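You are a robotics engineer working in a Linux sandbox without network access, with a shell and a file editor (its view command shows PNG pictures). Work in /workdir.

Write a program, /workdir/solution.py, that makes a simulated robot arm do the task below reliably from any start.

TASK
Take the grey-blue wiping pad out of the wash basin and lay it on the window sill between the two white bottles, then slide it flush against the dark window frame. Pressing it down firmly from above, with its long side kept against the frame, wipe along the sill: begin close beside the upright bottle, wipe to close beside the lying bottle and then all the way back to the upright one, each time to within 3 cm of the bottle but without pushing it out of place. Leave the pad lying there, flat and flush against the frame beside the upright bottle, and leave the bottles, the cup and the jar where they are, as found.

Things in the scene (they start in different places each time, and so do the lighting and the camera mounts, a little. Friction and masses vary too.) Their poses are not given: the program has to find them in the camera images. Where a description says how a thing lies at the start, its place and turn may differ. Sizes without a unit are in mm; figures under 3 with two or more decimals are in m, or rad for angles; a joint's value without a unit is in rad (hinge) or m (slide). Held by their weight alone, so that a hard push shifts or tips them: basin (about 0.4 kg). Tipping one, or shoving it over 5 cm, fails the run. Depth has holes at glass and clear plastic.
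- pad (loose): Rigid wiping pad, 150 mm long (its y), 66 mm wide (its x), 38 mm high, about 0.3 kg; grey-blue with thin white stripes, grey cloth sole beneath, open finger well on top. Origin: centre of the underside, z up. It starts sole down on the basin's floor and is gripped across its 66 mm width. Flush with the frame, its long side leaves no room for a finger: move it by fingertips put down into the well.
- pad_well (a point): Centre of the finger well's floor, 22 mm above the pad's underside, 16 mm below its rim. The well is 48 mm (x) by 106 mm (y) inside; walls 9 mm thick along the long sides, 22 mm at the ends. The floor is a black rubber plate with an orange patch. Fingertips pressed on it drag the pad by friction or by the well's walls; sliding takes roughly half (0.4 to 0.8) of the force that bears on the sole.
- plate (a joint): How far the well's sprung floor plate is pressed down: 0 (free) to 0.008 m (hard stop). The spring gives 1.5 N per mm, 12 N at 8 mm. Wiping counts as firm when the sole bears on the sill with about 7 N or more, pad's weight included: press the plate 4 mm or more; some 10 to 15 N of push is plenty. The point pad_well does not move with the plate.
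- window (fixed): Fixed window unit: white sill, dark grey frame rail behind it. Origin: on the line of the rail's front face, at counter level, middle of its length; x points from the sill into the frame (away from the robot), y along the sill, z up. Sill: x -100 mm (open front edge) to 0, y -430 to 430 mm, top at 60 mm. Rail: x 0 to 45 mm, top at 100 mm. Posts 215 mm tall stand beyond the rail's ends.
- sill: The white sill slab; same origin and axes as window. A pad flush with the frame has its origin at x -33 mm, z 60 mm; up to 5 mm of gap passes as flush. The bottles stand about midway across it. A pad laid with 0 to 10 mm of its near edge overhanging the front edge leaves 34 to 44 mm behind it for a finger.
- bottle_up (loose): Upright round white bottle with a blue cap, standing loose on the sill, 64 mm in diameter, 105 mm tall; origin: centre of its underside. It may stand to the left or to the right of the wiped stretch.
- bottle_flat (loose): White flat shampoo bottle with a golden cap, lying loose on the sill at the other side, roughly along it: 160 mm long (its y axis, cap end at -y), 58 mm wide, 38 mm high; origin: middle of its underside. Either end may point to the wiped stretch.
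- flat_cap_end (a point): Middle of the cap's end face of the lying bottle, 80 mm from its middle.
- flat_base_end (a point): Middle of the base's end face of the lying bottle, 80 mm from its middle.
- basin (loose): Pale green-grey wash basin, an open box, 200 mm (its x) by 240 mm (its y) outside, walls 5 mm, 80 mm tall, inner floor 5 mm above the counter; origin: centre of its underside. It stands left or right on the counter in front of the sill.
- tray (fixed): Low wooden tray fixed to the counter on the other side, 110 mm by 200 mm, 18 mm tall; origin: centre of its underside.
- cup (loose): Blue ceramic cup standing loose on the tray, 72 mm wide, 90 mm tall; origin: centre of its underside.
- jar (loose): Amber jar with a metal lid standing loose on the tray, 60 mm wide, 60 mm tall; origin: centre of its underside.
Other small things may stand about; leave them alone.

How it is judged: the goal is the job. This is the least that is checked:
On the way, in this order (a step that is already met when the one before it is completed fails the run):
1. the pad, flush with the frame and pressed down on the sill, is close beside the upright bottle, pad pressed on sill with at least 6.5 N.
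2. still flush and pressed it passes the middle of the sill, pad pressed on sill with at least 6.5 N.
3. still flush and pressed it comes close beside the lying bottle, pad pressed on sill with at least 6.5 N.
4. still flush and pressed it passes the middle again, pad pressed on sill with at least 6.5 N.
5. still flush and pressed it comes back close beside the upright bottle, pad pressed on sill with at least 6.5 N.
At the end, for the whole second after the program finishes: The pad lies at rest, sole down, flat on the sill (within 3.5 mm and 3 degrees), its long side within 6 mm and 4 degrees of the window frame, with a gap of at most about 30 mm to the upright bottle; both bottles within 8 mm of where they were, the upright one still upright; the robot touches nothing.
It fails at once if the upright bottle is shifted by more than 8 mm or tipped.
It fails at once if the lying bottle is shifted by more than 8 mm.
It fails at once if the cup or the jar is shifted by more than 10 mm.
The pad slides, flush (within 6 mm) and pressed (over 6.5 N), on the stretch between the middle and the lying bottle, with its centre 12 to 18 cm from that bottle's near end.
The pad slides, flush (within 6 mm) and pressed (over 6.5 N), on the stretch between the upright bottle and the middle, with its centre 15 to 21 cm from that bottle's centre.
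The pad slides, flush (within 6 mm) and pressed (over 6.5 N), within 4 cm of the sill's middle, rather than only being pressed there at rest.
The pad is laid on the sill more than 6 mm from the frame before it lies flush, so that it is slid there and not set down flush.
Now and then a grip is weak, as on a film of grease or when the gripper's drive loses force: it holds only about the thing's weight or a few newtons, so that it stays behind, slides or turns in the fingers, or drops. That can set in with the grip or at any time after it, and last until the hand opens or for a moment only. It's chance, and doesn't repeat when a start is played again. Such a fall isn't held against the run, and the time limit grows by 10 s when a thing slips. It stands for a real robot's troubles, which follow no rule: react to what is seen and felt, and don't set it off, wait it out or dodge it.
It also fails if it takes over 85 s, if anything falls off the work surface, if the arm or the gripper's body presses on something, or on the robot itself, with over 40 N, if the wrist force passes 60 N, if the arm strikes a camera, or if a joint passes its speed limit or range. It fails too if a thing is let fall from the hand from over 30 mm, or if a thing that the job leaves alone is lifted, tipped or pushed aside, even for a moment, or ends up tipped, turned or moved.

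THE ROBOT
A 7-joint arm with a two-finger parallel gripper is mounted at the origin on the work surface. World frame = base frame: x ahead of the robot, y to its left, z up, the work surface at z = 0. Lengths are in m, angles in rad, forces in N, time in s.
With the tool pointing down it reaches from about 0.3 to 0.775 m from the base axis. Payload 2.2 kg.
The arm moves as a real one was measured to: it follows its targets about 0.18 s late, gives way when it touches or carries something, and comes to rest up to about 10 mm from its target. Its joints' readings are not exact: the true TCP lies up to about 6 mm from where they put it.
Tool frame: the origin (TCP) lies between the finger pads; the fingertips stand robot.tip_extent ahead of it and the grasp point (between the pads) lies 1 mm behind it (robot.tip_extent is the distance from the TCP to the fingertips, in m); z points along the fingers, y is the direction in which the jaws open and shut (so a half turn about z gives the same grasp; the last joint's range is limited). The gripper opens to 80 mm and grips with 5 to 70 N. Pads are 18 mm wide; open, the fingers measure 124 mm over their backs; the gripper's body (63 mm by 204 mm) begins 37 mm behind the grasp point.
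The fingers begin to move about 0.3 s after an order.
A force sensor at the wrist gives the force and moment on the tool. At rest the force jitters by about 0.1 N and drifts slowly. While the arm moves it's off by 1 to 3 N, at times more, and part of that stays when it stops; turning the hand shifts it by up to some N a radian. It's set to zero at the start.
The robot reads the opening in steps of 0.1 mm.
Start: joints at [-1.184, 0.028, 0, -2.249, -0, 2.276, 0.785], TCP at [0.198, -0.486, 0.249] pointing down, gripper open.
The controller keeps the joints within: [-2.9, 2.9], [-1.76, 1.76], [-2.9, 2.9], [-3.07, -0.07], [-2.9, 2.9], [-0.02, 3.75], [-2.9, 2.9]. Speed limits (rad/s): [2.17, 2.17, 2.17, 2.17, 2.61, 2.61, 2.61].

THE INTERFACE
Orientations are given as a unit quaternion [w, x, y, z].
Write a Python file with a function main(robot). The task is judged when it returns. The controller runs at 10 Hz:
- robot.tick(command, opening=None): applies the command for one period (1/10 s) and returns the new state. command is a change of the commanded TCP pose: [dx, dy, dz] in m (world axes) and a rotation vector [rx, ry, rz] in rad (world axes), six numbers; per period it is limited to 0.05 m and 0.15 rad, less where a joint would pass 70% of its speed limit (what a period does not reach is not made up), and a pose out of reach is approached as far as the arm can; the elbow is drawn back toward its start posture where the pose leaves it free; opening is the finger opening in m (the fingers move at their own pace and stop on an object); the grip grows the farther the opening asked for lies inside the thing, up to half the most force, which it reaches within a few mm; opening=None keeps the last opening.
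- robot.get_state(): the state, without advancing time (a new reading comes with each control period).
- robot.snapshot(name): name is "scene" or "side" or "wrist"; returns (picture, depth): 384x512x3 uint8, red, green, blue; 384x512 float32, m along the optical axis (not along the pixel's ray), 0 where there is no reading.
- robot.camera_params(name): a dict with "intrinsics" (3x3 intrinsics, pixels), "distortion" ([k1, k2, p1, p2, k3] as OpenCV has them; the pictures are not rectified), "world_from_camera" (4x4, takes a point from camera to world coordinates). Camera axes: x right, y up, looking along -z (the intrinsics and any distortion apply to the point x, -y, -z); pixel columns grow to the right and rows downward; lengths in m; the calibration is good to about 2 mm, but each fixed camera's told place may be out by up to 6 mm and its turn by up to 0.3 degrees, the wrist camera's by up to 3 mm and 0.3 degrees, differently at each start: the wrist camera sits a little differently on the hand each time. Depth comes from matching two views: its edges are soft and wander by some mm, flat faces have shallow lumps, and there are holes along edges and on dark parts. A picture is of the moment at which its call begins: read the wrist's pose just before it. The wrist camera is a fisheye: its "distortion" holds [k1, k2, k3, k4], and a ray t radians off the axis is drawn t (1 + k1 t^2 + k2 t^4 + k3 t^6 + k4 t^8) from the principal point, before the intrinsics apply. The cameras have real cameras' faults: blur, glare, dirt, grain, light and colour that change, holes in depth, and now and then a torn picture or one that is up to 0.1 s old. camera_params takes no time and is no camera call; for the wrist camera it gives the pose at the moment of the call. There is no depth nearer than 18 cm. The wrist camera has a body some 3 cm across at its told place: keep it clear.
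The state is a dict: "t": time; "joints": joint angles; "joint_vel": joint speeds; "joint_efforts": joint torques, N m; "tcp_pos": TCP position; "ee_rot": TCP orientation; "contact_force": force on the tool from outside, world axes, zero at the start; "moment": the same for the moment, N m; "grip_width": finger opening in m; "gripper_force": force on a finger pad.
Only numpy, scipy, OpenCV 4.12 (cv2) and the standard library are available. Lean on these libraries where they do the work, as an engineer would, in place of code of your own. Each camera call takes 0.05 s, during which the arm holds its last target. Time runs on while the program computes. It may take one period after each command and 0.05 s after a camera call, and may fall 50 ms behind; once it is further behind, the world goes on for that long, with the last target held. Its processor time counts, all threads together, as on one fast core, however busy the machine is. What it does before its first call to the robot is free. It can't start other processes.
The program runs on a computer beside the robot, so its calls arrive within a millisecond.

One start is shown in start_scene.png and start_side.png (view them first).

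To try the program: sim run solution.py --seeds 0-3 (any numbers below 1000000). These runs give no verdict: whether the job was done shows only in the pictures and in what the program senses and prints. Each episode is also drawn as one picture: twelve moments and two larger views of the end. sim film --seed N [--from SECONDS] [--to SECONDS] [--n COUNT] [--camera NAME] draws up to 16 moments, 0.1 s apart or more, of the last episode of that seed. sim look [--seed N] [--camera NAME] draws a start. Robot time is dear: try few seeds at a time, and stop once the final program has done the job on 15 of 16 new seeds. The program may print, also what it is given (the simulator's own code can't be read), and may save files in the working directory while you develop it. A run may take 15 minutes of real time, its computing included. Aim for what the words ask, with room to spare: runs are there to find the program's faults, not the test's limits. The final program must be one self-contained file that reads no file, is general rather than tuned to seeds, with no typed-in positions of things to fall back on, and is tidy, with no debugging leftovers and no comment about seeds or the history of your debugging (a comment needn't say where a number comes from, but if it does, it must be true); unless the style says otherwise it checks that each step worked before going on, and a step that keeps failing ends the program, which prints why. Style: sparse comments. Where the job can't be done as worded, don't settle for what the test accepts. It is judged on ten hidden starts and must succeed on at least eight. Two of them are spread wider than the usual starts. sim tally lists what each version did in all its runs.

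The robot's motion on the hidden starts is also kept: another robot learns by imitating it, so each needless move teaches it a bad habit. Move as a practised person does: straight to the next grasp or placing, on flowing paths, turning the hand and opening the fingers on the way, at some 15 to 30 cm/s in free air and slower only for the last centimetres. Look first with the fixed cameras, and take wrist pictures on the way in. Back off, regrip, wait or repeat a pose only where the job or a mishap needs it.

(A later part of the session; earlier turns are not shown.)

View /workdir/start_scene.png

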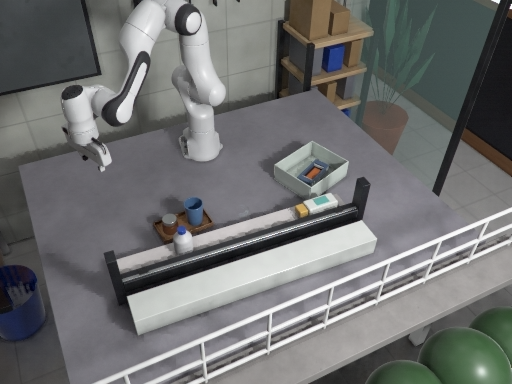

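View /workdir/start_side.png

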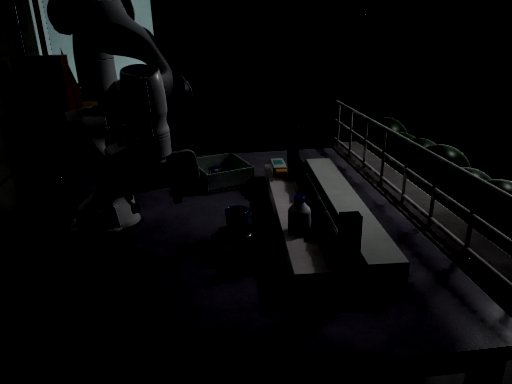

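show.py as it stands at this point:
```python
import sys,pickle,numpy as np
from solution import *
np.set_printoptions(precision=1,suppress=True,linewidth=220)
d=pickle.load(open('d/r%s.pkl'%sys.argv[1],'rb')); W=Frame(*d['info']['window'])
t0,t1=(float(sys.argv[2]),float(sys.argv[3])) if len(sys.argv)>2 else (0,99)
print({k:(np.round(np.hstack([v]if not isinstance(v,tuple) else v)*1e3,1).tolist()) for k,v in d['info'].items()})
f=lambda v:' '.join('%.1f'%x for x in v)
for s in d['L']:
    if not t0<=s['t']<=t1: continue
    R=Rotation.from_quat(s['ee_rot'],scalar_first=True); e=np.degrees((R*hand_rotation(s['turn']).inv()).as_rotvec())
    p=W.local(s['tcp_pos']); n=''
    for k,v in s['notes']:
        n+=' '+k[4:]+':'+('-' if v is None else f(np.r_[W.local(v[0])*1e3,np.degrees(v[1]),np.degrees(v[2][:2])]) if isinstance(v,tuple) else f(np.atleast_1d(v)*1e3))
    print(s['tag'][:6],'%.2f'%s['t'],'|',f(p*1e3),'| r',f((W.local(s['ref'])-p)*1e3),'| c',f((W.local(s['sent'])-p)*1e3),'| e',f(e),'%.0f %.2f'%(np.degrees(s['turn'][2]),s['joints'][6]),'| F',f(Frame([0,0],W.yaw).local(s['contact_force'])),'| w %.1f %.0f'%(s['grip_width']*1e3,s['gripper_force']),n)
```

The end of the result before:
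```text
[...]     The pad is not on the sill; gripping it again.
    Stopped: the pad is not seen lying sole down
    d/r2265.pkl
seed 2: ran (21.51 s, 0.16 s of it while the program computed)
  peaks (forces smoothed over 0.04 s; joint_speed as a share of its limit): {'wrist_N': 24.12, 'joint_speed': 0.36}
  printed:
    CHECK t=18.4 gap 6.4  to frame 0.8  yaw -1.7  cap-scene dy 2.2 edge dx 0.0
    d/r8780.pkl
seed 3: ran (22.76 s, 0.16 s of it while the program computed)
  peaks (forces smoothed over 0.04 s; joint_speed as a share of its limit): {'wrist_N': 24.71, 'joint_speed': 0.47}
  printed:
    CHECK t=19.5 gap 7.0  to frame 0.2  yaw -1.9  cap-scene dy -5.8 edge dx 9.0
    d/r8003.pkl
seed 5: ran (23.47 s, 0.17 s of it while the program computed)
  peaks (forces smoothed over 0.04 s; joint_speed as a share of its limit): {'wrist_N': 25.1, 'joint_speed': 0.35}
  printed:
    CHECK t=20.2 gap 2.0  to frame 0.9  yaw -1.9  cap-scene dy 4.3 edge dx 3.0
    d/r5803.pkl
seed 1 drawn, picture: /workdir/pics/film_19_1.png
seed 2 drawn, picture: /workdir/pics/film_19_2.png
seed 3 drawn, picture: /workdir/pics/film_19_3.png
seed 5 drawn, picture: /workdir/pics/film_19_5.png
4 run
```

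```bash
cd /workdir; python3 show.py 5803 0 20.4; python3 show.py 2265 2 16
```

View /workdir/pics/film_19_1.png

```text
{'tip': [8.0], 'window': [676.9, -42.9, -30.1], 'side': [-1000.0], 'home_y': [-149.8], 'far_y': [111.2], 'sill_yaw': [1540.7], 'hang': [38.6], 'unloaded': [842.2, -5523.2, -108.5]}
grasp 0.42 | -465.2 -457.7 250.1 | r 1.3 3.3 -0.1 | c 1.3 3.3 -0.1 | e -0.1 -0.0 -0.3 -68 0.79 | F 0.1 -0.1 0.1 | w 80.5 0 
grasp 0.53 | -464.8 -457.6 250.1 | r 4.8 12.8 -0.5 | c 4.8 12.8 -0.5 | e -0.1 -0.0 -1.2 -67 0.79 | F -0.3 -0.1 -0.2 | w 80.5 0 
grasp 0.62 | -462.2 -455.3 249.2 | r 8.7 26.8 -0.3 | c 8.6 27.6 -0.3 | e 0.0 0.0 -2.5 -65 0.79 | F -0.8 -1.4 0.4 | w 80.5 0 
grasp 0.72 | -456.4 -446.8 247.0 | r 12.0 41.0 1.1 | c 11.4 45.3 1.8 | e 0.4 0.2 -4.2 -62 0.79 | F -0.8 -2.1 0.0 | w 80.0 0 
grasp 0.82 | -447.3 -429.7 244.9 | r 13.2 49.9 2.2 | c 11.3 58.8 5.0 | e 0.8 0.5 -5.8 -59 0.79 | F -0.2 -1.1 -0.9 | w 80.0 0 
grasp 0.93 | -435.6 -404.7 244.7 | r 11.9 50.9 1.5 | c 7.4 63.3 6.5 | e 1.1 0.8 -6.9 -55 0.78 | F -1.1 -1.2 1.2 | w 80.0 0 
grasp 1.02 | -423.8 -375.5 246.5 | r 10.3 47.7 -1.4 | c 2.2 61.7 4.3 | e 0.9 1.1 -7.4 -51 0.78 | F -0.9 -0.4 1.1 | w 80.0 0 
grasp 1.12 | -414.4 -345.4 248.9 | r 10.8 43.8 -4.7 | c -0.8 56.7 -1.0 | e 0.3 1.3 -7.8 -47 0.76 | F -1.0 -0.3 2.0 | w 80.0 0 
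grasp 1.23 | -407.6 -316.4 249.4 | r 13.4 41.2 -6.3 | c 0.3 51.0 -5.9 | e -0.1 1.1 -8.1 -42 0.73 | F -2.4 0.4 1.7 | w 80.0 0 
grasp 1.32 | -402.1 -289.7 247.4 | r 16.9 41.0 -5.2 | c 5.1 47.6 -7.6 | e -0.3 0.8 -8.6 -37 0.69 | F -1.4 0.9 0.1 | w 80.0 0 
grasp 1.43 | -395.6 -264.9 243.4 | r 18.8 42.9 -2.3 | c 10.5 47.8 -5.1 | e -0.4 0.5 -9.1 -32 0.65 | F -1.0 -2.1 0.2 | w 80.0 0 
grasp 1.52 | -386.7 -240.3 239.6 | r 17.9 45.1 0.5 | c 12.9 50.2 -0.5 | e -0.3 0.4 -9.4 -27 0.61 | F -1.5 -1.9 -1.1 | w 80.0 0 
grasp 1.62 | -375.7 -214.5 237.5 | r 14.2 46.3 1.6 | c 10.6 52.7 3.4 | e -0.2 0.4 -9.7 -21 0.58 | F -1.0 -0.7 -0.6 | w 80.0 0 
grasp 1.73 | -364.0 -187.5 237.5 | r 9.3 46.5 0.7 | c 4.3 53.7 4.4 | e -0.3 0.2 -9.8 -16 0.55 | F -0.9 -2.5 0.5 | w 80.0 0 
grasp 1.82 | -354.2 -159.6 238.4 | r 5.7 45.8 -1.3 | c -3.0 53.1 2.6 | e -0.5 -0.1 -9.9 -10 0.52 | F -0.2 -2.4 -0.1 | w 80.0 0 
grasp 1.93 | -348.1 -131.3 238.9 | r 5.1 45.0 -2.8 | c -7.2 51.4 -0.1 | e -0.7 -0.3 -10.0 -4 0.48 | F -1.1 -1.6 -0.1 | w 80.0 0 
grasp 2.02 | -345.1 -103.4 238.3 | r 7.2 44.6 -3.2 | c -6.6 49.7 -2.0 | e -0.7 -0.4 -10.1 1 0.45 | F -0.7 -1.6 1.6 | w 80.0 0 
grasp 2.12 | -343.1 -76.2 236.9 | r 9.5 45.0 -2.8 | c -2.7 49.1 -2.4 | e -0.7 -0.4 -10.2 7 0.41 | F -0.9 -1.9 0.9 | w 80.0 0 
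grasp 2.23 | -340.4 -49.4 235.3 | r 10.5 46.0 -2.2 | c 1.3 49.5 -1.9 | e -0.6 -0.4 -10.2 13 0.38 | F -1.6 -2.8 0.5 | w 80.0 0 
grasp 2.33 | -336.5 -22.4 234.2 | r 9.8 46.7 -2.1 | c 3.3 50.4 -1.6 | e -0.6 -0.4 -10.2 19 0.34 | F -2.5 -4.4 -0.4 | w 80.0 0 
grasp 2.42 | -334.1 4.9 233.3 | r 9.8 47.3 -2.2 | c 5.0 51.3 -1.8 | e -0.6 -0.4 -10.0 25 0.31 | F -2.8 -5.7 -1.0 | w 80.0 0 
grasp 2.52 | -333.2 32.1 232.7 | r 10.5 48.1 -2.6 | c 8.4 52.4 -2.4 | e -0.7 -0.5 -9.9 30 0.28 | F -1.3 -4.6 -0.6 | w 80.0 0 
grasp 2.62 | -331.9 59.0 232.6 | r 10.3 49.1 -3.5 | c 12.0 54.1 -3.8 | e -0.9 -0.9 -9.6 36 0.26 | F -1.3 -3.1 0.6 | w 80.0 0 
grasp 2.73 | -329.5 86.2 232.7 | r 8.2 49.9 -4.6 | c 13.4 56.1 -6.2 | e -0.9 -1.3 -9.3 41 0.23 | F -1.7 -3.4 0.6 | w 80.0 0 
grasp 2.83 | -326.4 114.0 232.3 | r 4.7 50.1 -5.1 | c 11.7 57.7 -8.5 | e -0.7 -1.4 -9.0 46 0.21 | F -0.8 -5.2 0.5 | w 80.0 0 
grasp 2.92 | -323.8 142.6 230.6 | r 1.0 49.4 -4.4 | c 8.1 58.0 -9.4 | e -0.3 -1.3 -8.7 51 0.19 | F 1.1 -5.4 0.0 | w 80.0 0 
grasp 3.02 | -322.8 171.8 228.0 | r -1.6 48.2 -2.8 | c 4.7 57.0 -8.3 | e 0.2 -0.9 -8.4 56 0.17 | F 0.4 -5.3 0.0 | w 80.0 0 
grasp 3.12 | -323.7 201.1 225.2 | r -2.2 46.8 -1.0 | c 3.1 55.0 -5.7 | e 0.7 -0.4 -8.1 60 0.16 | F -0.1 -6.7 0.3 | w 80.0 0 
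grasp 3.23 | -325.9 229.5 223.5 | r -1.6 45.3 -0.4 | c 3.7 52.3 -3.6 | e 0.9 -0.0 -7.5 64 0.15 | F 0.0 -5.7 1.4 | w 80.0 0 
grasp 3.33 | -328.1 256.2 223.0 | r -0.7 41.8 -3.4 | c 5.4 48.1 -5.5 | e 0.7 -0.0 -6.3 67 0.15 | F -1.4 -5.3 1.8 | w 80.0 0 
grasp 3.42 | -329.7 280.5 222.7 | r -0.2 37.4 -9.1 | c 6.9 44.3 -11.3 | e 0.4 -0.2 -4.8 70 0.15 | F -1.9 -5.7 -0.0 | w 80.0 0 
grasp 3.52 | -330.4 302.0 220.7 | r -0.5 33.1 -15.6 | c 7.4 41.5 -19.2 | e 0.3 -0.3 -3.3 72 0.15 | F -0.1 -4.7 -0.1 | w 80.0 0  patch:-318.3 379.7 27.0 -16.7 0.0 0.0
grasp 3.67 | -330.1 327.9 211.5 | r 8.4 32.0 -24.4 | c 16.3 41.5 -30.6 | e 0.3 -0.2 1.2 72 0.15 | F -0.4 -4.2 -0.5 | w 80.0 0  patch:-318.9 379.4 27.0 -17.2 0.0 0.0
grasp 3.83 | -324.3 349.9 196.5 | r 4.7 24.4 -35.1 | c 11.1 36.5 -44.2 | e 0.2 -0.3 0.7 74 0.21 | F 0.4 -6.0 -0.2 | w 80.0 0  patch:-319.9 379.4 27.0 -17.2 0.0 0.0
grasp 3.98 | -320.3 370.0 171.7 | r 1.1 9.2 -42.3 | c 9.3 25.7 -55.4 | e 0.2 -0.1 2.0 73 0.27 | F 1.3 -4.9 0.6 | w 80.0 0  patch:-320.9 379.0 27.0 -17.7 0.0 0.0
grasp 4.12 | -317.9 382.8 138.2 | r -1.8 -3.5 -39.5 | c 5.9 10.8 -54.9 | e 0.4 0.3 1.8 73 0.34 | F -0.4 -4.4 -0.1 | w 80.0 0  patch:-322.2 378.7 27.0 -17.3 0.0 0.0
grasp 4.28 | -317.2 385.4 101.4 | r -3.3 -6.3 -23.9 | c 2.7 1.8 -39.2 | e 0.4 0.9 1.3 73 0.39 | F -0.2 -4.2 -0.2 | w 80.0 0  patch:-323.1 378.2 27.0 -17.7 0.0 0.0
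grasp 4.42 | -318.4 381.4 71.6 | r -3.3 -2.6 -5.8 | c 1.2 2.1 -16.4 | e 0.3 1.2 1.0 72 0.43 | F 1.0 -5.4 -0.3 | w 80.0 0  patch:-323.4 377.7 27.0 -18.4 0.0 0.0
grasp 4.58 | -319.0 378.9 56.9 | r -3.6 -0.5 8.1 | c 0.4 6.0 5.6 | e 0.2 1.2 0.6 72 0.45 | F 0.7 -5.5 -0.8 | w 80.0 0  patch:-323.7 377.8 27.0 -17.7 0.0 0.0
grasp 4.72 | -319.8 380.8 56.5 | r -3.6 -3.1 5.5 | c -0.8 5.1 7.8 | e 0.2 0.8 0.6 72 0.45 | F 0.5 -5.3 -0.0 | w 80.0 0 
grasp 4.83 | -320.6 382.9 58.1 | r -2.8 -5.1 0.9 | c -1.2 0.6 3.2 | e 0.2 0.5 0.6 72 0.46 | F -0.2 -5.0 -0.4 | w 80.0 0 
grasp 4.92 | -320.8 383.9 59.0 | r -2.6 -6.2 -3.0 | c -1.6 -3.9 4.9 | e 0.1 0.2 0.7 72 0.46 | F -0.1 -4.9 -0.3 | w 80.0 0 
grasp 5.03 | -320.1 383.4 59.0 | r -3.3 -5.6 -4.0 | c -3.3 -6.4 2.4 | e -0.1 0.1 0.7 72 0.46 | F -0.1 -4.6 0.0 | w 80.0 0 
grasp 5.12 | -318.7 381.7 58.6 | r -4.7 -3.9 -3.6 | c -6.3 -6.3 0.4 | e -0.2 -0.1 0.5 72 0.46 | F 0.8 -4.7 0.3 | w 80.0 0 
grasp 5.22 | -318.3 379.3 57.2 | r -5.1 -1.5 -2.2 | c -9.3 -4.1 -0.6 | e -0.3 -0.2 0.4 72 0.46 | F 0.4 -5.4 0.4 | w 80.0 0 
grasp 5.33 | -319.7 377.5 55.3 | r -3.7 0.3 -0.3 | c -9.9 -1.2 1.1 | e -0.3 -0.2 0.2 72 0.46 | F 0.9 -5.3 -0.2 | w 80.0 0 
grasp 5.42 | -322.2 377.3 53.8 | r -1.2 0.4 -1.8 | c -7.8 0.3 0.8 | e -0.2 -0.2 0.1 72 0.46 | F 0.1 -5.4 -0.5 | w 80.0 0 
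grasp 5.53 | -324.4 378.3 53.0 | r 1.0 -0.5 -4.0 | c -4.3 -0.4 0.1 | e -0.2 -0.1 -0.0 72 0.46 | F 0.3 -5.4 -0.2 | w 80.0 0 
grasp 5.62 | -325.2 379.2 52.7 | r 1.8 -1.4 -6.7 | c -1.6 -2.1 -2.3 | e -0.1 -0.2 -0.1 72 0.46 | F 0.2 -5.3 -0.2 | w 80.0 0 
grasp 5.72 | -324.6 378.9 52.4 | r 1.2 -1.2 -9.4 | c -1.0 -3.0 -7.5 | e -0.2 -0.3 -0.3 72 0.46 | F 0.5 -4.8 0.2 | w 80.0 0 
grasp 5.83 | -323.4 377.6 51.5 | r 0.0 0.1 -11.5 | c -2.2 -1.9 -13.0 | e -0.2 -0.4 -0.6 72 0.46 | F 0.1 -5.6 1.2 | w 80.0 0 
grasp 5.92 | -322.7 376.3 48.3 | r -0.7 1.4 -11.3 | c -3.7 0.3 -16.5 | e -0.2 -0.4 -0.7 72 0.46 | F -0.0 -5.5 0.6 | w 80.0 0 
grasp 6.03 | -323.0 375.9 43.6 | r -0.4 1.8 -8.6 | c -4.2 2.2 -13.7 | e -0.0 -0.5 -0.8 72 0.46 | F 0.3 -5.5 3.5 | w 80.0 0 
grasp 6.12 | -322.3 377.0 43.3 | r -1.1 0.8 -6.3 | c -4.9 2.0 -11.5 | e 0.2 -0.8 -0.9 72 0.46 | F 0.3 -6.7 5.4 | w 80.0 0 
grasp 6.22 | -322.3 377.1 43.2 | r -1.1 0.7 -6.2 | c -4.8 1.9 -11.4 | e 0.2 -0.8 -0.9 72 0.46 | F -0.8 -8.0 9.5 | w 80.0 0 
grasp 6.33 | -322.3 377.2 43.3 | r -1.1 0.5 -6.3 | c -4.8 1.8 -11.5 | e 0.3 -0.7 -0.9 72 0.45 | F -1.1 -7.9 9.7 | w 80.0 0 
grasp 6.42 | -322.3 377.4 43.5 | r -1.1 0.4 -6.5 | c -4.8 1.7 -11.6 | e 0.3 -0.6 -0.8 72 0.45 | F -0.9 -7.8 9.9 | w 73.8 0 
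grasp 6.53 | -322.3 377.5 43.5 | r -1.1 0.3 -6.5 | c -4.8 1.5 -11.7 | e 0.4 -0.6 -0.6 72 0.44 | F -0.4 -7.3 10.2 | w 65.7 35 
carry 6.62 | -322.2 377.5 43.7 | r -0.1 -0.0 3.4 | c -3.8 1.2 -1.7 | e 0.4 -0.6 -0.5 72 0.43 | F -0.5 -7.6 7.6 | w 65.7 35 
carry 6.72 | -322.3 377.4 44.1 | r 0.0 0.0 13.5 | c -3.8 1.2 8.2 | e 0.5 -0.4 -0.3 72 0.42 | F 1.2 -6.0 2.1 | w 65.7 35 
carry 6.83 | -323.2 376.6 44.9 | r 0.9 0.9 30.2 | c -2.9 2.1 25.6 | e 0.3 0.0 -0.1 72 0.40 | F 0.2 -5.4 -3.6 | w 65.7 35 
carry 6.92 | -324.4 375.4 48.8 | r 2.1 2.0 49.7 | c -0.7 4.2 50.3 | e -0.2 0.6 -0.0 72 0.39 | F -0.3 -5.4 -5.4 | w 65.7 35 
carry 7.03 | -323.3 376.1 62.6 | r 1.1 1.2 57.0 | c -0.5 4.5 66.2 | e -0.5 0.8 -0.1 72 0.37 | F 1.1 -5.4 -5.3 | w 65.7 35 
carry 7.12 | -320.1 378.4 87.3 | r 0.5 -4.6 48.6 | c -1.7 -1.5 62.1 | e -0.5 0.6 -0.3 73 0.36 | F -0.7 -5.8 -3.2 | w 65.7 35 
carry 7.22 | -316.7 379.7 116.7 | r 2.5 -13.2 29.9 | c -1.6 -11.5 47.6 | e -0.3 0.1 -0.4 73 0.34 | F -0.1 -5.0 -1.8 | w 65.7 35 
carry 7.33 | -313.9 378.2 142.9 | r 8.5 -23.5 9.6 | c 0.5 -24.9 27.1 | e -0.2 -0.3 -0.4 73 0.31 | F -0.2 -4.3 -0.4 | w 65.7 35 
carry 7.42 | -310.5 371.5 160.4 | r 18.2 -34.4 -6.9 | c 9.2 -40.3 1.1 | e -0.1 -0.4 -0.5 73 0.28 | F -0.6 -4.4 0.2 | w 65.7 35 
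carry 7.53 | -303.7 355.9 165.3 | r 27.8 -40.9 -11.7 | c 20.8 -49.5 -11.3 | e -0.2 -0.3 -0.7 74 0.23 | F -1.6 -4.1 -0.3 | w 65.7 35 
carry 7.62 | -292.1 331.2 160.0 | r 32.9 -38.7 -6.4 | c 28.4 -48.2 -10.2 | e -0.6 0.3 -1.1 75 0.17 | F -0.7 -5.4 -3.5 | w 65.7 35 
carry 7.72 | -275.8 302.8 153.7 | r 33.3 -32.7 -0.1 | c 32.4 -39.1 -3.3 | e -0.9 0.7 -1.5 75 0.09 | F 0.8 -5.4 -4.4 | w 65.7 35 
carry 7.83 | -257.8 276.1 149.7 | r 32.0 -28.5 3.9 | c 33.0 -28.7 5.0 | e -0.8 0.7 -1.8 76 0.02 | F 0.8 -6.4 -4.0 | w 65.7 35 
carry 7.92 | -241.9 253.0 148.9 | r 32.8 -27.9 4.7 | c 34.1 -21.7 10.0 | e -0.5 0.5 -1.9 77 -0.06 | F 1.5 -6.4 -4.6 | w 65.7 35 
carry 8.03 | -226.0 235.3 152.0 | r 33.6 -32.6 1.6 | c 37.0 -22.5 9.1 | e -0.2 0.1 -1.8 78 -0.13 | F 0.6 -4.5 -3.0 | w 65.7 35 
carry 8.12 | -209.3 219.7 156.5 | r 33.6 -39.6 -2.9 | c 39.4 -30.7 3.0 | e 0.1 -0.5 -1.7 79 -0.19 | F 1.2 -4.9 -3.1 | w 65.7 35 
carry 8.22 | -192.3 201.6 159.5 | r 33.3 -44.0 -5.9 | c 40.9 -40.5 -4.2 | e 0.2 -0.8 -1.5 80 -0.26 | F 0.9 -3.8 -3.1 | w 65.7 35 
carry 8.32 | -174.7 178.6 159.3 | r 32.5 -43.4 -5.7 | c 41.6 -45.0 -8.1 | e 0.1 -0.6 -1.5 81 -0.33 | F 0.9 -3.6 -2.3 | w 65.7 35 
carry 8.43 | -156.9 151.7 156.3 | r 31.3 -39.0 -2.7 | c 41.3 -42.0 -7.0 | e -0.0 -0.4 -1.7 82 -0.41 | F 1.2 -5.5 -4.4 | w 65.7 35 
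carry 8.53 | -139.2 124.4 152.3 | r 30.1 -34.3 1.2 | c 40.3 -34.5 -1.9 | e -0.2 -0.1 -1.7 83 -0.48 | F 0.0 -5.6 -4.3 | w 65.7 35 
carry 8.62 | -122.3 100.2 149.7 | r 27.6 -34.1 3.9 | c 37.8 -29.5 3.9 | e -0.2 0.1 -1.7 83 -0.55 | F 1.1 -5.0 -3.1 | w 65.7 35 
carry 8.72 | -106.6 79.8 149.6 | r 23.3 -39.2 4.0 | c 33.9 -31.4 7.2 | e -0.2 0.2 -1.6 84 -0.61 | F 3.0 -5.5 -3.5 | w 65.7 35 
carry 8.82 | -92.6 60.7 151.7 | r 17.7 -46.9 1.9 | c 29.0 -39.8 6.6 | e -0.2 0.2 -1.4 85 -0.66 | F 1.7 -3.9 -2.5 | w 65.7 35 
carry 8.93 | -81.0 39.1 154.5 | r 11.1 -52.8 -0.9 | c 22.6 -50.3 3.0 | e -0.1 0.1 -1.2 86 -0.72 | F 2.0 -3.7 -1.6 | w 65.7 35 
carry 9.03 | -72.4 12.2 156.1 | r 4.4 -53.8 -2.6 | c 15.2 -56.6 -0.9 | e -0.1 0.1 -1.1 86 -0.78 | F 0.7 -4.0 -2.0 | w 65.7 35 
carry 9.12 | -67.6 -19.5 155.6 | r -0.4 -49.4 -2.0 | c 9.2 -54.6 -2.4 | e -0.2 0.2 -1.1 87 -0.85 | F 0.4 -3.6 -1.4 | w 65.7 35 
carry 9.22 | -66.4 -52.6 153.3 | r -1.6 -39.7 0.3 | c 6.8 -42.9 -0.4 | e -0.2 0.3 -1.0 88 -0.91 | F 1.4 -5.9 -3.9 | w 65.7 35 
carry 9.32 | -67.5 -81.8 150.7 | r -0.5 -29.8 2.1 | c 7.4 -28.2 3.1 | e -0.1 0.4 -0.9 88 -0.97 | F 1.9 -5.4 -2.2 | w 65.7 35 
carry 9.43 | -68.9 -103.2 149.3 | r 0.9 -22.5 -1.4 | c 9.4 -16.8 2.4 | e -0.1 0.4 -0.6 88 -1.01 | F 0.0 -6.3 -3.7 | w 65.7 35 
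carry 9.53 | -69.3 -116.8 148.9 | r 1.3 -16.7 -10.0 | c 11.1 -9.8 -4.0 | e -0.1 0.4 -0.3 88 -1.04 | F 0.8 -6.8 -3.1 | w 65.7 35 
carry 9.62 | -69.0 -124.6 147.0 | r 1.0 -11.2 -20.8 | c 11.6 -6.8 -15.0 | e -0.0 0.4 0.1 88 -1.06 | F 1.4 -6.0 -1.8 | w 65.7 35 
carry 9.72 | -69.3 -128.4 140.9 | r 1.3 -7.4 -24.5 | c 12.0 -7.3 -22.2 | e 0.1 0.7 0.3 88 -1.08 | F 2.1 -5.4 -1.9 | w 65.7 35 
carry 9.82 | -69.2 -130.9 130.3 | r 1.2 -4.8 -19.3 | c 12.6 -8.4 -21.9 | e 0.2 0.9 0.4 88 -1.08 | F 0.6 -5.8 -2.3 | w 65.7 35 
carry 9.93 | -68.8 -133.8 117.3 | r 0.8 -2.0 -6.8 | c 12.6 -6.6 -12.7 | e 0.2 0.9 0.5 88 -1.09 | F 1.2 -4.8 -2.9 | w 65.7 35 
carry 10.03 | -68.3 -136.4 106.1 | r 0.3 0.6 1.5 | c 12.1 -2.7 -2.2 | e 0.1 0.8 0.4 88 -1.09 | F 0.4 -5.7 -3.2 | w 65.7 35 
carry 10.12 | -67.3 -137.4 100.1 | r -0.7 1.7 4.5 | c 10.9 0.4 7.6 | e 0.1 0.6 0.3 88 -1.09 | F -1.4 -5.1 5.0 | w 65.7 35 
releas 10.22 | -65.0 -137.0 101.6 | r -3.0 1.3 4.9 | c 7.6 1.3 8.1 | e 0.1 0.3 0.3 88 -1.09 | F 1.4 -5.8 -3.1 | w 65.7 35 
releas 10.32 | -63.8 -135.4 102.3 | r -4.2 -0.4 4.3 | c 6.4 -0.4 7.4 | e 0.2 0.1 0.5 88 -1.09 | F 1.2 -5.4 -2.6 | w 65.7 35 
releas 10.43 | -63.3 -133.9 102.3 | r -4.7 -1.8 4.3 | c 5.9 -1.8 7.4 | e 0.3 0.1 0.6 88 -1.09 | F 1.0 -5.1 -3.0 | w 65.7 35 
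releas 10.53 | -62.5 -133.5 103.2 | r -5.5 -2.2 3.4 | c 5.1 -2.2 6.5 | e 0.3 -0.0 0.6 88 -1.09 | F 0.6 -5.3 -0.2 | w 71.9 0 
releas 10.62 | -61.2 -133.9 105.2 | r -1.3 0.3 1.6 | c 9.3 0.4 4.7 | e 0.3 -0.3 0.6 88 -1.09 | F 0.8 -5.5 -0.4 | w 77.2 0 
releas 10.72 | -58.9 -133.6 107.2 | r -3.6 0.1 8.8 | c 5.7 0.5 9.8 | e 0.3 -0.5 0.7 88 -1.09 | F 1.4 -5.7 -0.1 | w 77.9 0 
releas 10.82 | -56.6 -132.8 109.5 | r -5.9 -0.7 13.1 | c 0.6 -0.5 12.5 | e 0.3 -0.8 0.8 88 -1.09 | F 1.3 -5.0 -0.3 | w 78.0 0 
releas 10.93 | -56.0 -132.4 113.0 | r -6.4 -1.2 12.0 | c -3.7 -1.8 13.4 | e 0.3 -0.9 0.8 88 -1.09 | F 0.6 -5.4 -0.3 | w 78.0 0 
releas 11.03 | -56.5 -132.6 117.7 | r -6.0 -0.9 7.5 | c -5.9 -2.3 14.1 | e 0.4 -0.8 0.8 88 -1.09 | F 0.9 -5.1 0.6 | w 78.0 0 
releas 11.12 | -57.2 -133.4 123.3 | r -5.2 -0.1 1.9 | c -6.9 -1.6 10.9 | e 0.5 -0.6 0.6 88 -1.09 | F 1.4 -5.6 -0.4 | w 78.0 0  patch:-61.7 -133.5 82.0 -1.1 0.0 0.0
enter_ 11.28 | -58.0 -134.7 130.5 | r -3.7 1.2 -10.5 | c -6.7 0.2 -3.5 | e 0.6 -0.6 -0.2 89 -1.09 | F 0.7 -5.3 0.1 | w 78.0 0  pad_on_sill:-133.7
enter_ 11.43 | -59.0 -134.4 130.2 | r -2.7 0.9 -10.2 | c -6.7 1.3 -10.1 | e 0.7 -0.4 -0.2 89 -1.09 | F 0.8 -5.5 0.4 | w 78.0 0  pad_on_sill:-134.4
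enter_ 11.57 | -62.3 -132.6 126.2 | r 0.6 -1.0 -6.2 | c -3.2 -0.5 -12.4 | e 0.8 0.1 -0.0 89 -1.09 | F 1.2 -5.4 0.1 | w 71.9 0  pad_on_sill:-132.6
enter_ 11.72 | -64.2 -131.6 120.9 | r 2.5 -2.0 -0.9 | c 1.3 -3.1 -6.9 | e 0.7 0.5 0.2 89 -1.09 | F 0.5 -5.5 -0.3 | w 57.3 0  pad_on_sill:-134.6
enter_ 11.88 | -64.0 -132.0 117.6 | r 2.3 -1.6 2.4 | c 3.2 -4.1 -0.2 | e 0.6 0.4 0.3 89 -1.09 | F 1.0 -6.0 -0.1 | w 42.3 0  pad_on_sill:-134.0
enter_ 12.03 | -63.3 -132.9 117.8 | r 1.6 -0.6 2.2 | c 3.2 -3.4 2.8 | e 0.4 0.2 0.2 89 -1.09 | F 1.1 -5.5 0.5 | w 27.4 0  pad_on_sill:-132.9
enter_ 12.18 | -63.1 -133.6 117.9 | r 1.3 0.1 -1.5 | c 3.0 -2.3 -0.3 | e 0.3 0.1 0.1 89 -1.08 | F 1.2 -5.7 -0.0 | w 12.3 0 
enter_ 12.28 | -62.9 -133.5 117.9 | r 1.2 -0.0 -11.9 | c 3.2 -1.9 -10.1 | e 0.3 0.1 0.1 89 -1.08 | F 1.1 -5.6 -0.1 | w 2.9 0 
enter_ 12.38 | -62.6 -133.1 116.8 | r 0.9 -0.4 -21.7 | c 3.2 -2.3 -21.2 | e 0.3 0.1 0.1 89 -1.08 | F 1.3 -5.7 0.9 | w 0.5 0 
enter_ 12.47 | -62.3 -132.8 111.2 | r 0.6 -0.8 -21.2 | c 3.0 -3.1 -24.4 | e 0.2 -0.0 0.1 89 -1.08 | F 1.7 -4.9 0.9 | w 0.5 0 
enter_ 12.57 | -62.7 -132.7 101.2 | r 1.0 -0.9 -16.2 | c 3.4 -3.7 -25.8 | e 0.1 0.0 0.7 88 -1.08 | F 0.9 -5.6 0.4 | w 0.5 0 
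< truncated lines 117-189 >
...rch 3.56 | -313.0 -358.3 55.3 | r -1.3 3.0 2.2 | c 5.2 -6.5 6.1 | e 0.3 -0.2 1.7 73 -1.25 | F -2.4 8.5 -0.2 | w 80.0 0 
search 3.66 | -310.7 -360.3 57.5 | r -3.6 5.0 10.5 | c 0.0 -2.0 4.9 | e -0.1 -0.3 1.8 73 -1.25 | F -2.0 8.4 -0.1 | w 80.0 0 
search 3.76 | -309.8 -360.5 58.7 | r -4.5 5.2 26.8 | c -3.7 1.3 19.6 | e -0.3 -0.3 1.9 73 -1.25 | F -1.7 9.0 -1.0 | w 80.0 0 
search 3.86 | -309.2 -361.4 63.2 | r -5.0 6.0 46.8 | c -6.5 4.1 43.4 | e -0.5 -0.3 1.8 73 -1.25 | F -2.3 8.9 -1.8 | w 80.0 0 
search 3.96 | -309.6 -363.3 76.9 | r -4.6 7.9 58.6 | c -7.9 8.3 63.7 | e -0.6 0.0 1.6 73 -1.24 | F -2.8 9.0 -3.7 | w 80.0 0 
search 4.06 | -310.4 -365.8 102.8 | r -3.6 10.6 54.0 | c -6.8 12.5 63.5 | e -0.7 0.3 0.9 73 -1.24 | F -1.2 9.1 -1.0 | w 80.0 0 
search 4.16 | -311.0 -366.9 136.0 | r -2.3 12.3 38.0 | c -6.0 17.6 50.3 | e -0.9 0.4 0.1 73 -1.24 | F -1.3 8.3 0.9 | w 80.0 0 
search 4.26 | -310.9 -364.7 167.4 | r -1.0 11.2 19.3 | c -5.9 22.7 30.4 | e -1.0 0.3 -0.5 73 -1.24 | F -1.6 6.8 1.4 | w 80.0 0 
search 4.36 | -310.7 -358.6 190.4 | r 0.9 6.7 4.6 | c -5.1 21.2 6.3 | e -1.0 0.2 -0.7 73 -1.24 | F -0.7 8.0 3.2 | w 80.0 0 
search 4.46 | -310.6 -350.9 201.2 | r 1.9 -0.2 -2.3 | c -4.0 11.6 -8.6 | e -0.8 0.1 -0.7 73 -1.24 | F -1.9 9.1 1.9 | w 80.0 0 
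search 4.56 | -310.7 -345.4 201.2 | r 2.3 -5.4 -1.2 | c -3.0 1.4 -12.0 | e -0.6 0.2 -0.4 73 -1.25 | F -1.1 9.0 1.0 | w 80.0 0 
search 4.66 | -311.9 -343.2 197.4 | r 3.5 -7.6 2.6 | c -0.1 -5.9 -5.2 | e -0.2 0.5 -0.3 73 -1.25 | F -1.7 8.8 -0.3 | w 80.0 0  loose_pad:-
search 4.81 | -313.7 -343.7 194.3 | r 5.3 -7.1 5.7 | c 4.4 -9.1 3.3 | e 0.1 0.7 -0.2 73 -1.26 | F -1.7 8.8 0.1 | w 80.0 0  loose_pad:-
search 4.96 | -313.7 -346.2 196.1 | r 5.3 -4.6 3.9 | c 7.6 -8.7 6.2 | e -0.0 0.4 -0.2 73 -1.26 | F -2.5 8.2 -0.2 | w 80.0 0  loose_pad:-
search 5.11 | -310.9 -349.6 200.2 | r 2.5 -1.2 -0.2 | c 6.7 -5.2 2.3 | e -0.4 -0.0 -0.2 73 -1.26 | F -1.8 8.7 0.4 | w 80.0 0  loose_pad:-
search 5.26 | -308.6 -350.7 202.5 | r -2.0 -0.1 0.3 | c 1.1 -2.1 -0.2 | e -0.5 -0.3 -0.2 73 -1.26 | F -1.8 9.1 -0.0 | w 80.0 0 
search 5.36 | -308.8 -350.2 202.3 | r -8.3 -0.6 8.6 | c -6.7 -1.9 5.6 | e -0.4 -0.2 -0.1 73 -1.26 | F -1.6 8.6 0.3 | w 80.0 0 
search 5.46 | -311.5 -350.5 202.1 | r -16.6 -0.3 22.6 | c -15.9 -2.2 20.4 | e -0.1 0.1 -0.1 73 -1.27 | F -1.3 8.8 -0.6 | w 80.0 0 
search 5.56 | -317.8 -352.5 206.2 | r -25.3 1.7 37.2 | c -25.3 -0.0 39.0 | e 0.2 0.4 -0.1 73 -1.28 | F -0.1 8.6 -0.9 | w 80.0 0 
search 5.66 | -327.6 -355.8 219.3 | r -29.6 5.0 41.7 | c -31.6 5.3 50.5 | e 0.3 0.6 -0.1 73 -1.31 | F -0.6 8.4 -1.6 | w 80.0 0 
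search 5.76 | -340.4 -358.9 241.8 | r -28.2 8.1 33.5 | c -33.2 12.0 46.8 | e 0.3 0.6 -0.2 73 -1.33 | F -2.1 9.0 -1.1 | w 80.0 0 
search 5.86 | -354.8 -360.0 268.4 | r -22.8 9.2 18.0 | c -31.4 18.0 31.0 | e 0.1 0.4 -0.3 73 -1.36 | F -1.6 7.7 1.1 | w 80.0 0 
search 5.96 | -369.1 -357.3 290.6 | r -14.7 6.5 3.6 | c -24.9 19.5 8.8 | e -0.2 0.1 -0.3 73 -1.38 | F -3.3 8.0 0.8 | w 80.0 0 
search 6.06 | -380.9 -351.7 302.8 | r -6.3 0.9 -4.2 | c -14.5 13.4 -7.8 | e -0.3 -0.1 -0.2 73 -1.40 | F -2.3 8.3 2.6 | w 80.0 0 
search 6.16 | -388.1 -346.3 304.4 | r -0.3 -4.5 -4.4 | c -5.7 4.9 -13.2 | e -0.2 -0.1 -0.0 73 -1.41 | F -2.4 9.4 0.7 | w 80.0 0 
search 6.26 | -391.1 -342.7 300.1 | r 2.7 -8.1 -0.1 | c -0.2 -4.0 -9.9 | e 0.2 0.2 0.1 73 -1.41 | F -2.1 9.4 0.4 | w 80.0 0 
search 6.36 | -391.6 -342.0 296.7 | r 3.2 -8.8 3.3 | c 1.7 -10.0 -1.4 | e 0.5 0.4 0.1 73 -1.41 | F -2.1 8.8 -0.0 | w 80.0 0  loose_pad:-
search 6.51 | -391.7 -343.6 295.3 | r 3.3 -7.2 4.7 | c 2.7 -12.0 4.3 | e 0.4 0.3 0.1 73 -1.41 | F -1.6 8.4 -0.2 | w 80.0 0  loose_pad:-
search 6.66 | -391.6 -346.1 297.8 | r 3.2 -4.7 2.2 | c 3.8 -11.0 4.4 | e 0.1 0.1 0.0 73 -1.41 | F -2.2 8.5 0.0 | w 80.0 0  loose_pad:-
search 6.81 | -390.4 -348.6 301.2 | r 4.0 0.7 -1.2 | c 5.7 -5.4 -0.0 | e -0.2 -0.2 0.0 73 -1.41 | F -1.7 8.9 -0.1 | w 80.0 0 
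search 6.91 | -390.1 -349.0 301.9 | r 9.5 9.8 -1.9 | c 11.0 4.6 -3.6 | e -0.3 -0.2 0.0 73 -1.41 | F -2.4 8.8 -0.1 | w 80.0 0 
search 7.01 | -387.7 -347.4 301.6 | r 16.8 22.8 -1.6 | c 19.8 18.9 -4.4 | e -0.2 -0.3 0.3 73 -1.41 | F -3.4 7.9 -0.1 | w 80.0 0 
search 7.11 | -379.4 -341.4 301.1 | r 22.1 37.2 -1.1 | c 26.3 35.7 -4.2 | e -0.0 -0.4 1.0 73 -1.41 | F -3.6 8.8 0.9 | w 80.0 0 
search 7.21 | -364.7 -328.3 298.6 | r 21.3 45.0 1.4 | c 25.2 49.0 -1.7 | e 0.4 -0.4 1.5 73 -1.39 | F -3.6 7.5 -0.6 | w 80.0 0 
search 7.31 | -346.6 -307.8 295.4 | r 14.8 41.9 4.6 | c 15.3 51.6 3.7 | e 0.8 -0.1 1.7 73 -1.34 | F -2.9 6.8 0.0 | w 80.0 0 
search 7.41 | -330.4 -283.5 294.4 | r 7.9 31.5 5.6 | c 3.4 44.1 8.3 | e 0.8 0.1 1.6 73 -1.29 | F -1.9 7.7 0.0 | w 80.0 0 
search 7.51 | -320.0 -261.4 296.7 | r 4.5 19.8 3.3 | c -5.4 31.4 8.8 | e 0.5 0.2 1.4 73 -1.24 | F -1.3 8.4 0.5 | w 80.0 0 
search 7.61 | -316.1 -245.4 300.9 | r 5.2 10.8 -0.9 | c -7.7 18.3 4.1 | e 0.1 0.1 1.1 73 -1.20 | F -1.7 9.7 -0.5 | w 80.0 0 
search 7.71 | -316.5 -236.8 304.7 | r 7.6 5.2 -4.7 | c -3.5 9.4 -2.9 | e -0.3 -0.1 0.7 73 -1.18 | F -1.8 9.3 0.7 | w 80.0 0 
search 7.81 | -317.6 -233.4 305.5 | r 9.2 2.6 -5.5 | c 3.6 6.4 -8.0 | e -0.4 -0.2 0.3 73 -1.17 | F -2.5 9.2 1.1 | w 80.0 0 
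search 7.91 | -317.4 -231.7 303.9 | r 9.0 0.8 -3.9 | c 9.4 6.2 -8.9 | e -0.3 -0.1 0.1 73 -1.17 | F -2.5 8.3 0.3 | w 80.0 0  loose_pad:-
search 8.06 | -314.4 -228.1 300.9 | r 6.0 -2.7 -0.9 | c 10.4 3.2 -6.1 | e -0.0 0.2 0.0 73 -1.16 | F -2.5 9.6 0.2 | w 80.0 0  loose_pad:-
search 8.21 | -311.0 -225.6 298.2 | r 2.6 -5.3 1.8 | c 7.3 -2.4 -1.6 | e 0.1 0.2 0.1 73 -1.15 | F -1.7 9.3 -0.4 | w 80.0 0  loose_pad:-
search 8.36 | -309.9 -225.4 297.5 | r 1.5 -5.4 2.5 | c 4.7 -6.2 1.6 | e 0.0 0.1 0.1 73 -1.15 | F -2.1 8.6 0.1 | w 80.0 0  loose_pad:-
search 8.51 | -311.1 -227.5 297.9 | r 2.8 -6.8 2.1 | c 5.7 -9.6 2.5 | e 0.0 -0.0 -0.2 73 -1.15 | F -1.9 8.8 -0.1 | w 80.0 0 
search 8.61 | -312.0 -230.2 299.2 | r 3.6 -14.6 0.8 | c 8.4 -17.0 1.6 | e -0.0 -0.2 -0.6 73 -1.15 | F -2.1 9.7 -0.4 | w 80.0 0 
search 8.71 | -311.8 -235.3 301.4 | r 3.4 -27.1 -1.4 | c 10.1 -29.8 -1.2 | e -0.0 -0.5 -1.0 73 -1.15 | F -2.1 9.2 -0.2 | w 80.0 0 
search 8.81 | -310.1 -244.4 303.5 | r 1.7 -42.5 -3.5 | c 9.4 -45.9 -5.3 | e 0.0 -0.9 -1.6 73 -1.15 | F -1.5 9.2 0.2 | w 80.0 0 
search 8.91 | -307.7 -259.8 304.7 | r -0.6 -55.0 -4.7 | c 6.4 -62.8 -9.2 | e 0.1 -1.3 -1.7 73 -1.17 | F -3.0 9.7 -0.8 | w 80.0 0 
search 9.01 | -306.4 -283.5 304.4 | r -2.0 -59.3 -4.4 | c 3.2 -73.5 -11.3 | e -0.0 -1.4 -1.4 73 -1.20 | F -2.2 9.8 -1.1 | w 80.0 0 
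search 9.11 | -306.7 -314.5 302.5 | r -1.7 -56.3 -2.5 | c 2.0 -75.3 -10.6 | e -0.2 -1.5 -1.3 73 -1.23 | F -2.1 8.8 0.4 | w 80.0 0 
search 9.21 | -308.6 -348.3 299.6 | r 0.2 -49.4 0.4 | c 3.4 -69.7 -7.4 | e -0.2 -1.3 -1.2 73 -1.28 | F -1.5 8.6 1.4 | w 80.0 0 
search 9.31 | -310.5 -380.5 296.9 | r 2.2 -39.9 3.1 | c 6.8 -57.2 -2.5 | e -0.1 -0.9 -1.1 73 -1.32 | F -1.7 8.1 -0.3 | w 80.0 0 
search 9.41 | -310.9 -407.5 295.2 | r 2.5 -31.3 4.8 | c 9.2 -44.9 2.2 | e 0.2 -0.5 -0.9 73 -1.35 | F -2.5 8.3 -1.2 | w 80.0 0 
search 9.51 | -308.8 -428.0 295.3 | r 0.5 -25.1 4.7 | c 8.3 -36.6 4.9 | e 0.4 -0.2 -0.6 73 -1.37 | F -2.4 7.9 -0.3 | w 80.0 0 
search 9.61 | -305.6 -443.0 297.2 | r -2.8 -20.2 2.8 | c 3.8 -31.6 4.6 | e 0.4 -0.1 -0.4 73 -1.38 | F -2.2 8.4 0.2 | w 80.0 0 
search 9.71 | -303.2 -454.7 299.6 | r -5.2 -14.3 0.4 | c -1.9 -27.3 1.9 | e 0.3 -0.1 -0.2 73 -1.39 | F -1.3 8.7 0.9 | w 80.0 0 
search 9.81 | -303.3 -464.0 301.3 | r -5.1 -6.8 -1.3 | c -5.2 -21.2 -1.4 | e 0.2 -0.1 -0.1 73 -1.40 | F -1.1 7.8 1.3 | w 80.0 0 
search 9.91 | -305.6 -471.1 301.2 | r -2.8 0.3 -1.2 | c -4.6 -14.1 -2.9 | e 0.2 -0.0 -0.1 73 -1.41 | F -2.1 8.3 0.3 | w 80.0 0 
search 10.01 | -308.1 -475.1 299.6 | r -0.3 4.3 0.4 | c -1.5 -7.8 -1.6 | e 0.2 0.0 -0.1 73 -1.42 | F -1.9 8.2 0.3 | w 80.0 0  loose_pad:-313.6 -361.7 27.7 -17.9 0.0 0.0
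grasp 10.16 | -309.1 -475.8 297.9 | r 0.6 7.9 -0.0 | c 1.0 -0.8 -0.8 | e 0.3 0.1 -0.1 73 -1.42 | F -1.7 8.5 0.3 | w 80.0 0 
grasp 10.26 | -308.5 -475.4 297.9 | r -0.4 15.9 -6.2 | c 1.0 9.5 -5.1 | e 0.3 0.1 -0.0 73 -1.42 | F -1.9 8.1 0.6 | w 80.0 0 
grasp 10.36 | -306.4 -472.9 296.5 | r -3.1 27.4 -15.2 | c -2.2 24.0 -14.5 | e 0.5 0.2 0.3 73 -1.42 | F -1.4 7.5 1.6 | w 80.0 0 
grasp 10.46 | -304.2 -465.1 289.6 | r -6.3 38.4 -23.9 | c -7.7 38.5 -24.4 | e 0.9 0.4 1.0 73 -1.42 | F -1.5 7.4 1.8 | w 80.0 0 
grasp 10.56 | -302.7 -451.5 276.4 | r -8.7 44.2 -30.4 | c -13.7 49.3 -31.7 | e 1.1 0.4 1.6 73 -1.41 | F -2.0 6.6 0.2 | w 80.0 0 
grasp 10.66 | -303.0 -432.8 258.0 | r -9.2 41.6 -33.0 | c -17.3 50.6 -33.4 | e 1.1 0.4 1.7 72 -1.40 | F -2.5 7.4 0.9 | w 80.0 0  patch:-
grasp 10.81 | -306.9 -401.8 228.1 | r -6.1 27.9 -35.8 | c -16.7 40.2 -34.7 | e 0.9 0.6 1.5 72 -1.36 | F -2.7 10.0 -0.1 | w 80.0 0  patch:-315.2 -350.5 27.7 -17.5 0.0 0.0
grasp 10.96 | -312.7 -376.9 199.6 | r -1.9 20.6 -42.6 | c -13.3 33.7 -41.5 | e 0.5 0.6 0.9 72 -1.33 | F -2.0 9.1 2.8 | w 80.0 0  patch:-315.0 -351.8 27.7 -19.4 0.0 0.0
grasp 11.11 | -319.2 -355.3 168.4 | r 4.2 3.3 -47.0 | c -3.8 11.9 -49.7 | e 0.2 0.4 1.1 72 -1.30 | F -2.8 9.2 0.9 | w 80.0 0  patch:-
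grasp 11.26 | -322.7 -343.6 136.7 | r 7.7 -7.8 -43.6 | c 4.8 -3.1 -51.2 | e -0.2 0.1 0.8 72 -1.28 | F -1.6 9.9 0.8 | w 80.0 0  patch:-
grasp 11.41 | -322.5 -341.8 103.5 | r 7.5 -9.5 -29.2 | c 7.5 -9.5 -40.5 | e -0.2 0.0 0.5 72 -1.27 | F -1.0 8.9 -1.6 | w 80.0 0  patch:-
grasp 11.56 | -322.8 -341.0 74.5 | r 7.7 -10.2 -8.9 | c 10.3 -14.3 -20.6 | e -0.0 0.1 0.3 72 -1.27 | F -2.4 8.6 -0.7 | w 80.0 0  patch:-
grasp 11.71 | -320.2 -344.0 58.8 | r 5.1 -7.2 3.9 | c 10.7 -15.4 -1.7 | e 0.1 0.2 0.2 72 -1.27 | F -2.1 8.1 -1.1 | w 80.0 0 
grasp 11.81 | -317.3 -347.5 56.5 | r 2.2 -3.6 3.2 | c 8.2 -12.8 4.6 | e 0.0 0.1 0.2 72 -1.27 | F -1.8 8.7 -0.6 | w 80.0 0 
grasp 11.91 | -314.0 -351.5 58.9 | r -1.1 0.4 -2.2 | c 3.6 -7.5 -0.8 | e -0.3 -0.2 0.2 72 -1.27 | F -1.8 8.7 1.0 | w 80.0 0 
grasp 12.01 | -312.4 -353.4 60.5 | r -2.7 2.3 -4.8 | c -0.6 -2.7 -0.4 | e -0.5 -0.4 0.2 72 -1.27 | F -1.2 8.0 0.4 | w 80.0 0 
grasp 12.11 | -312.4 -353.5 60.5 | r -2.7 2.3 -4.8 | c -2.7 -0.5 -4.2 | e -0.5 -0.4 0.2 72 -1.27 | F -1.9 8.5 0.1 | w 80.0 0 
grasp 12.21 | -312.6 -353.3 60.3 | r -2.5 2.1 -7.6 | c -3.5 0.1 -10.1 | e -0.5 -0.4 0.2 72 -1.27 | F -1.7 8.7 0.5 | w 80.0 0 
grasp 12.31 | -313.2 -352.6 58.5 | r -1.9 1.4 -8.8 | c -3.7 0.0 -13.3 | e -0.3 -0.2 0.2 72 -1.27 | F -1.4 8.5 0.6 | w 80.0 0 
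grasp 12.41 | -314.5 -350.9 54.4 | r -0.6 -0.2 -7.7 | c -2.6 -1.6 -12.9 | e -0.0 0.1 0.1 72 -1.26 | F -2.0 8.4 0.9 | w 80.0 0 
grasp 12.51 | -315.5 -349.6 50.2 | r 0.4 -1.5 -6.5 | c -0.9 -4.1 -11.8 | e 0.2 0.3 0.1 72 -1.26 | F -1.2 8.5 2.0 | w 80.0 1 
grasp 12.61 | -315.6 -349.5 47.4 | r 0.5 -1.6 -6.7 | c 0.0 -5.6 -12.0 | e 0.1 0.2 0.1 72 -1.26 | F -0.9 8.4 1.4 | w 80.0 0 
grasp 12.71 | -315.5 -349.5 44.8 | r 0.5 -1.6 -7.1 | c 0.2 -6.3 -12.4 | e 0.1 0.1 0.1 72 -1.26 | F -1.0 7.9 1.8 | w 80.0 1 
grasp 12.81 | -315.5 -349.4 42.2 | r 0.5 -1.7 -6.5 | c 0.4 -7.0 -11.8 | e -0.0 0.0 0.1 72 -1.26 | F -0.6 8.3 1.3 | w 80.0 1 
grasp 12.91 | -315.3 -349.6 40.9 | r 0.2 -1.5 -5.3 | c 0.3 -7.4 -10.6 | e -0.1 -0.0 0.1 72 -1.26 | F -0.3 10.0 4.0 | w 80.0 0 
grasp 13.01 | -315.3 -349.7 41.0 | r 0.2 -1.5 -3.3 | c 0.1 -7.8 -8.6 | e -0.1 -0.0 0.1 72 -1.26 | F -0.9 9.6 3.5 | w 80.0 0 
grasp 13.11 | -315.2 -349.7 41.0 | r 0.2 -1.5 -3.3 | c 0.1 -7.8 -8.6 | e -0.1 -0.0 0.1 72 -1.26 | F -1.0 9.9 3.4 | w 80.0 0 
grasp 13.21 | -315.2 -349.7 41.0 | r 0.2 -1.5 -3.3 | c 0.1 -7.8 -8.6 | e -0.1 -0.0 0.1 72 -1.26 | F -1.1 9.9 3.5 | w 80.0 0 
grasp 13.31 | -315.2 -349.8 41.1 | r 0.1 -1.4 -3.4 | c 0.1 -7.7 -8.7 | e -0.1 -0.1 0.1 72 -1.26 | F -1.0 9.5 2.8 | w 73.8 0 
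grasp 13.41 | -315.2 -349.8 41.1 | r 0.1 -1.3 -3.4 | c 0.1 -7.6 -8.7 | e -0.1 -0.1 0.1 72 -1.26 | F -1.6 10.3 4.0 | w 65.8 35 
carry 13.51 | -315.2 -349.8 41.1 | r 0.0 0.0 3.6 | c -0.0 -6.3 -1.7 | e -0.1 -0.1 0.1 72 -1.26 | F -1.4 10.0 3.8 | w 65.8 35 
carry 13.61 | -315.2 -349.9 41.1 | r -0.0 0.1 14.0 | c -0.0 -6.2 8.7 | e -0.1 -0.1 0.1 72 -1.26 | F -1.5 9.8 1.3 | w 65.8 35 
carry 13.71 | -315.2 -349.9 41.5 | r 0.0 0.1 31.1 | c -0.0 -6.1 26.8 | e -0.1 -0.0 0.1 72 -1.26 | F -1.5 8.9 -3.9 | w 65.8 35 
carry 13.81 | -315.7 -350.3 45.7 | r 0.5 0.5 50.3 | c 0.5 -5.7 51.9 | e 0.1 0.2 0.0 72 -1.26 | F -1.5 8.3 -5.5 | w 65.8 35 
carry 13.91 | -315.1 -352.0 59.9 | r -0.1 2.5 56.9 | c 0.3 -3.4 66.8 | e 0.2 0.4 -0.1 72 -1.26 | F -1.7 8.4 -5.7 | w 65.8 35 
carry 14.01 | -313.2 -354.6 85.2 | r -2.0 9.5 47.8 | c -2.0 4.7 61.7 | e 0.1 0.3 -0.6 72 -1.26 | F -1.4 7.4 -4.3 | w 65.8 35 
carry 14.11 | -311.5 -356.4 115.1 | r -3.7 20.6 28.5 | c -5.1 18.4 46.1 | e -0.1 0.2 -1.1 73 -1.26 | F -1.4 7.5 -2.3 | w 65.8 35 
carry 14.21 | -310.2 -353.9 141.3 | r -5.0 33.2 8.1 | c -9.3 37.3 24.6 | e -0.4 0.0 -1.5 73 -1.26 | F -1.7 6.3 -0.0 | w 65.8 35 
carry 14.31 | -310.4 -342.3 157.0 | r -4.8 43.7 -6.7 | c -11.1 52.8 0.4 | e -0.4 -0.0 -1.7 74 -1.26 | F -1.8 6.4 -0.5 | w 65.8 35 
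carry 14.41 | -312.1 -320.4 159.3 | r -3.1 49.3 -9.0 | c -9.9 59.6 -7.4 | e 0.1 0.3 -1.9 76 -1.26 | F -2.2 8.1 -0.9 | w 65.8 35 
carry 14.51 | -313.3 -291.4 152.2 | r -1.9 48.3 -2.0 | c -9.7 59.6 -4.7 | e 0.7 0.9 -2.1 77 -1.24 | F -2.6 9.1 -4.0 | w 65.8 35 
carry 14.61 | -313.2 -260.5 143.0 | r -1.7 42.7 7.2 | c -9.2 50.7 9.2 | e 1.0 1.2 -2.2 79 -1.22 | F -1.4 9.3 -3.9 | w 65.8 35 
carry 14.71 | -312.8 -231.9 138.0 | r 1.4 35.1 12.3 | c -7.0 40.1 23.3 | e 1.0 1.3 -2.0 80 -1.20 | F -2.3 10.1 -4.5 | w 65.8 35 
carry 14.81 | -312.0 -208.9 140.6 | r 7.8 29.4 9.7 | c -1.3 32.5 27.5 | e 0.6 1.1 -1.8 81 -1.19 | F -2.6 9.5 -4.8 | w 65.8 35 
carry 14.91 | -309.1 -191.6 148.9 | r 16.5 26.4 1.4 | c 7.0 29.0 21.4 | e 0.0 0.7 -1.7 82 -1.17 | F -2.9 8.7 -2.6 | w 65.8 35 
carry 15.01 | -302.9 -177.4 157.6 | r 26.1 22.2 -7.4 | c 17.6 26.6 7.3 | e -0.7 -0.0 -1.7 83 -1.15 | F -3.5 7.9 -1.6 | w 65.8 35 
carry 15.11 | -293.4 -163.6 161.8 | r 36.0 14.1 -11.5 | c 29.9 20.9 -5.5 | e -1.1 -0.4 -1.9 85 -1.13 | F -3.1 7.6 -1.4 | w 65.8 35 
carry 15.21 | -283.5 -149.1 160.4 | r 48.5 1.5 -10.2 | c 46.3 8.0 -10.3 | e -1.0 -0.4 -2.2 86 -1.11 | F -4.7 8.9 -4.2 | w 65.8 35 
carry 15.31 | -267.9 -138.6 158.0 | r 60.0 -9.0 -7.7 | c 63.6 -6.7 -8.0 | e -0.7 -0.5 -2.6 88 -1.10 | F -5.3 10.6 -4.9 | w 65.8 35 
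carry 15.41 | -243.1 -135.2 156.8 | r 63.2 -12.4 -6.5 | c 70.7 -13.9 -6.2 | e -0.4 -1.1 -3.0 89 -1.09 | F -3.2 9.3 -2.6 | w 65.8 35 
carry 15.51 | -213.1 -137.3 156.8 | r 61.2 -10.4 -6.5 | c 71.4 -15.1 -7.0 | e -0.2 -1.4 -2.9 91 -1.09 | F -3.2 9.9 -3.1 | w 65.8 35 
carry 15.61 | -181.8 -141.1 156.6 | r 56.0 -6.5 -6.3 | c 69.2 -13.6 -8.8 | e 0.1 -1.3 -2.6 92 -1.08 | F -3.8 8.3 -4.0 | w 65.8 35 
carry 15.71 | -151.0 -144.2 155.3 | r 47.2 -3.4 -5.0 | c 63.6 -11.7 -10.3 | e 0.3 -0.9 -2.1 93 -1.08 | F -3.8 8.2 -3.9 | w 65.8 35 
carry 15.81 | -122.5 -145.9 152.3 | r 36.1 -1.7 -4.0 | c 53.6 -9.5 -10.7 | e 0.5 -0.6 -1.5 94 -1.08 | F -2.2 8.5 -4.2 | w 65.8 35 
carry 15.91 | -98.2 -146.4 147.5 | r 23.7 -1.2 -5.6 | c 39.7 -8.5 -10.9 | e 0.7 -0.3 -1.0 94 -1.07 | F -2.2 8.1 -3.0 | w 65.8 35
```

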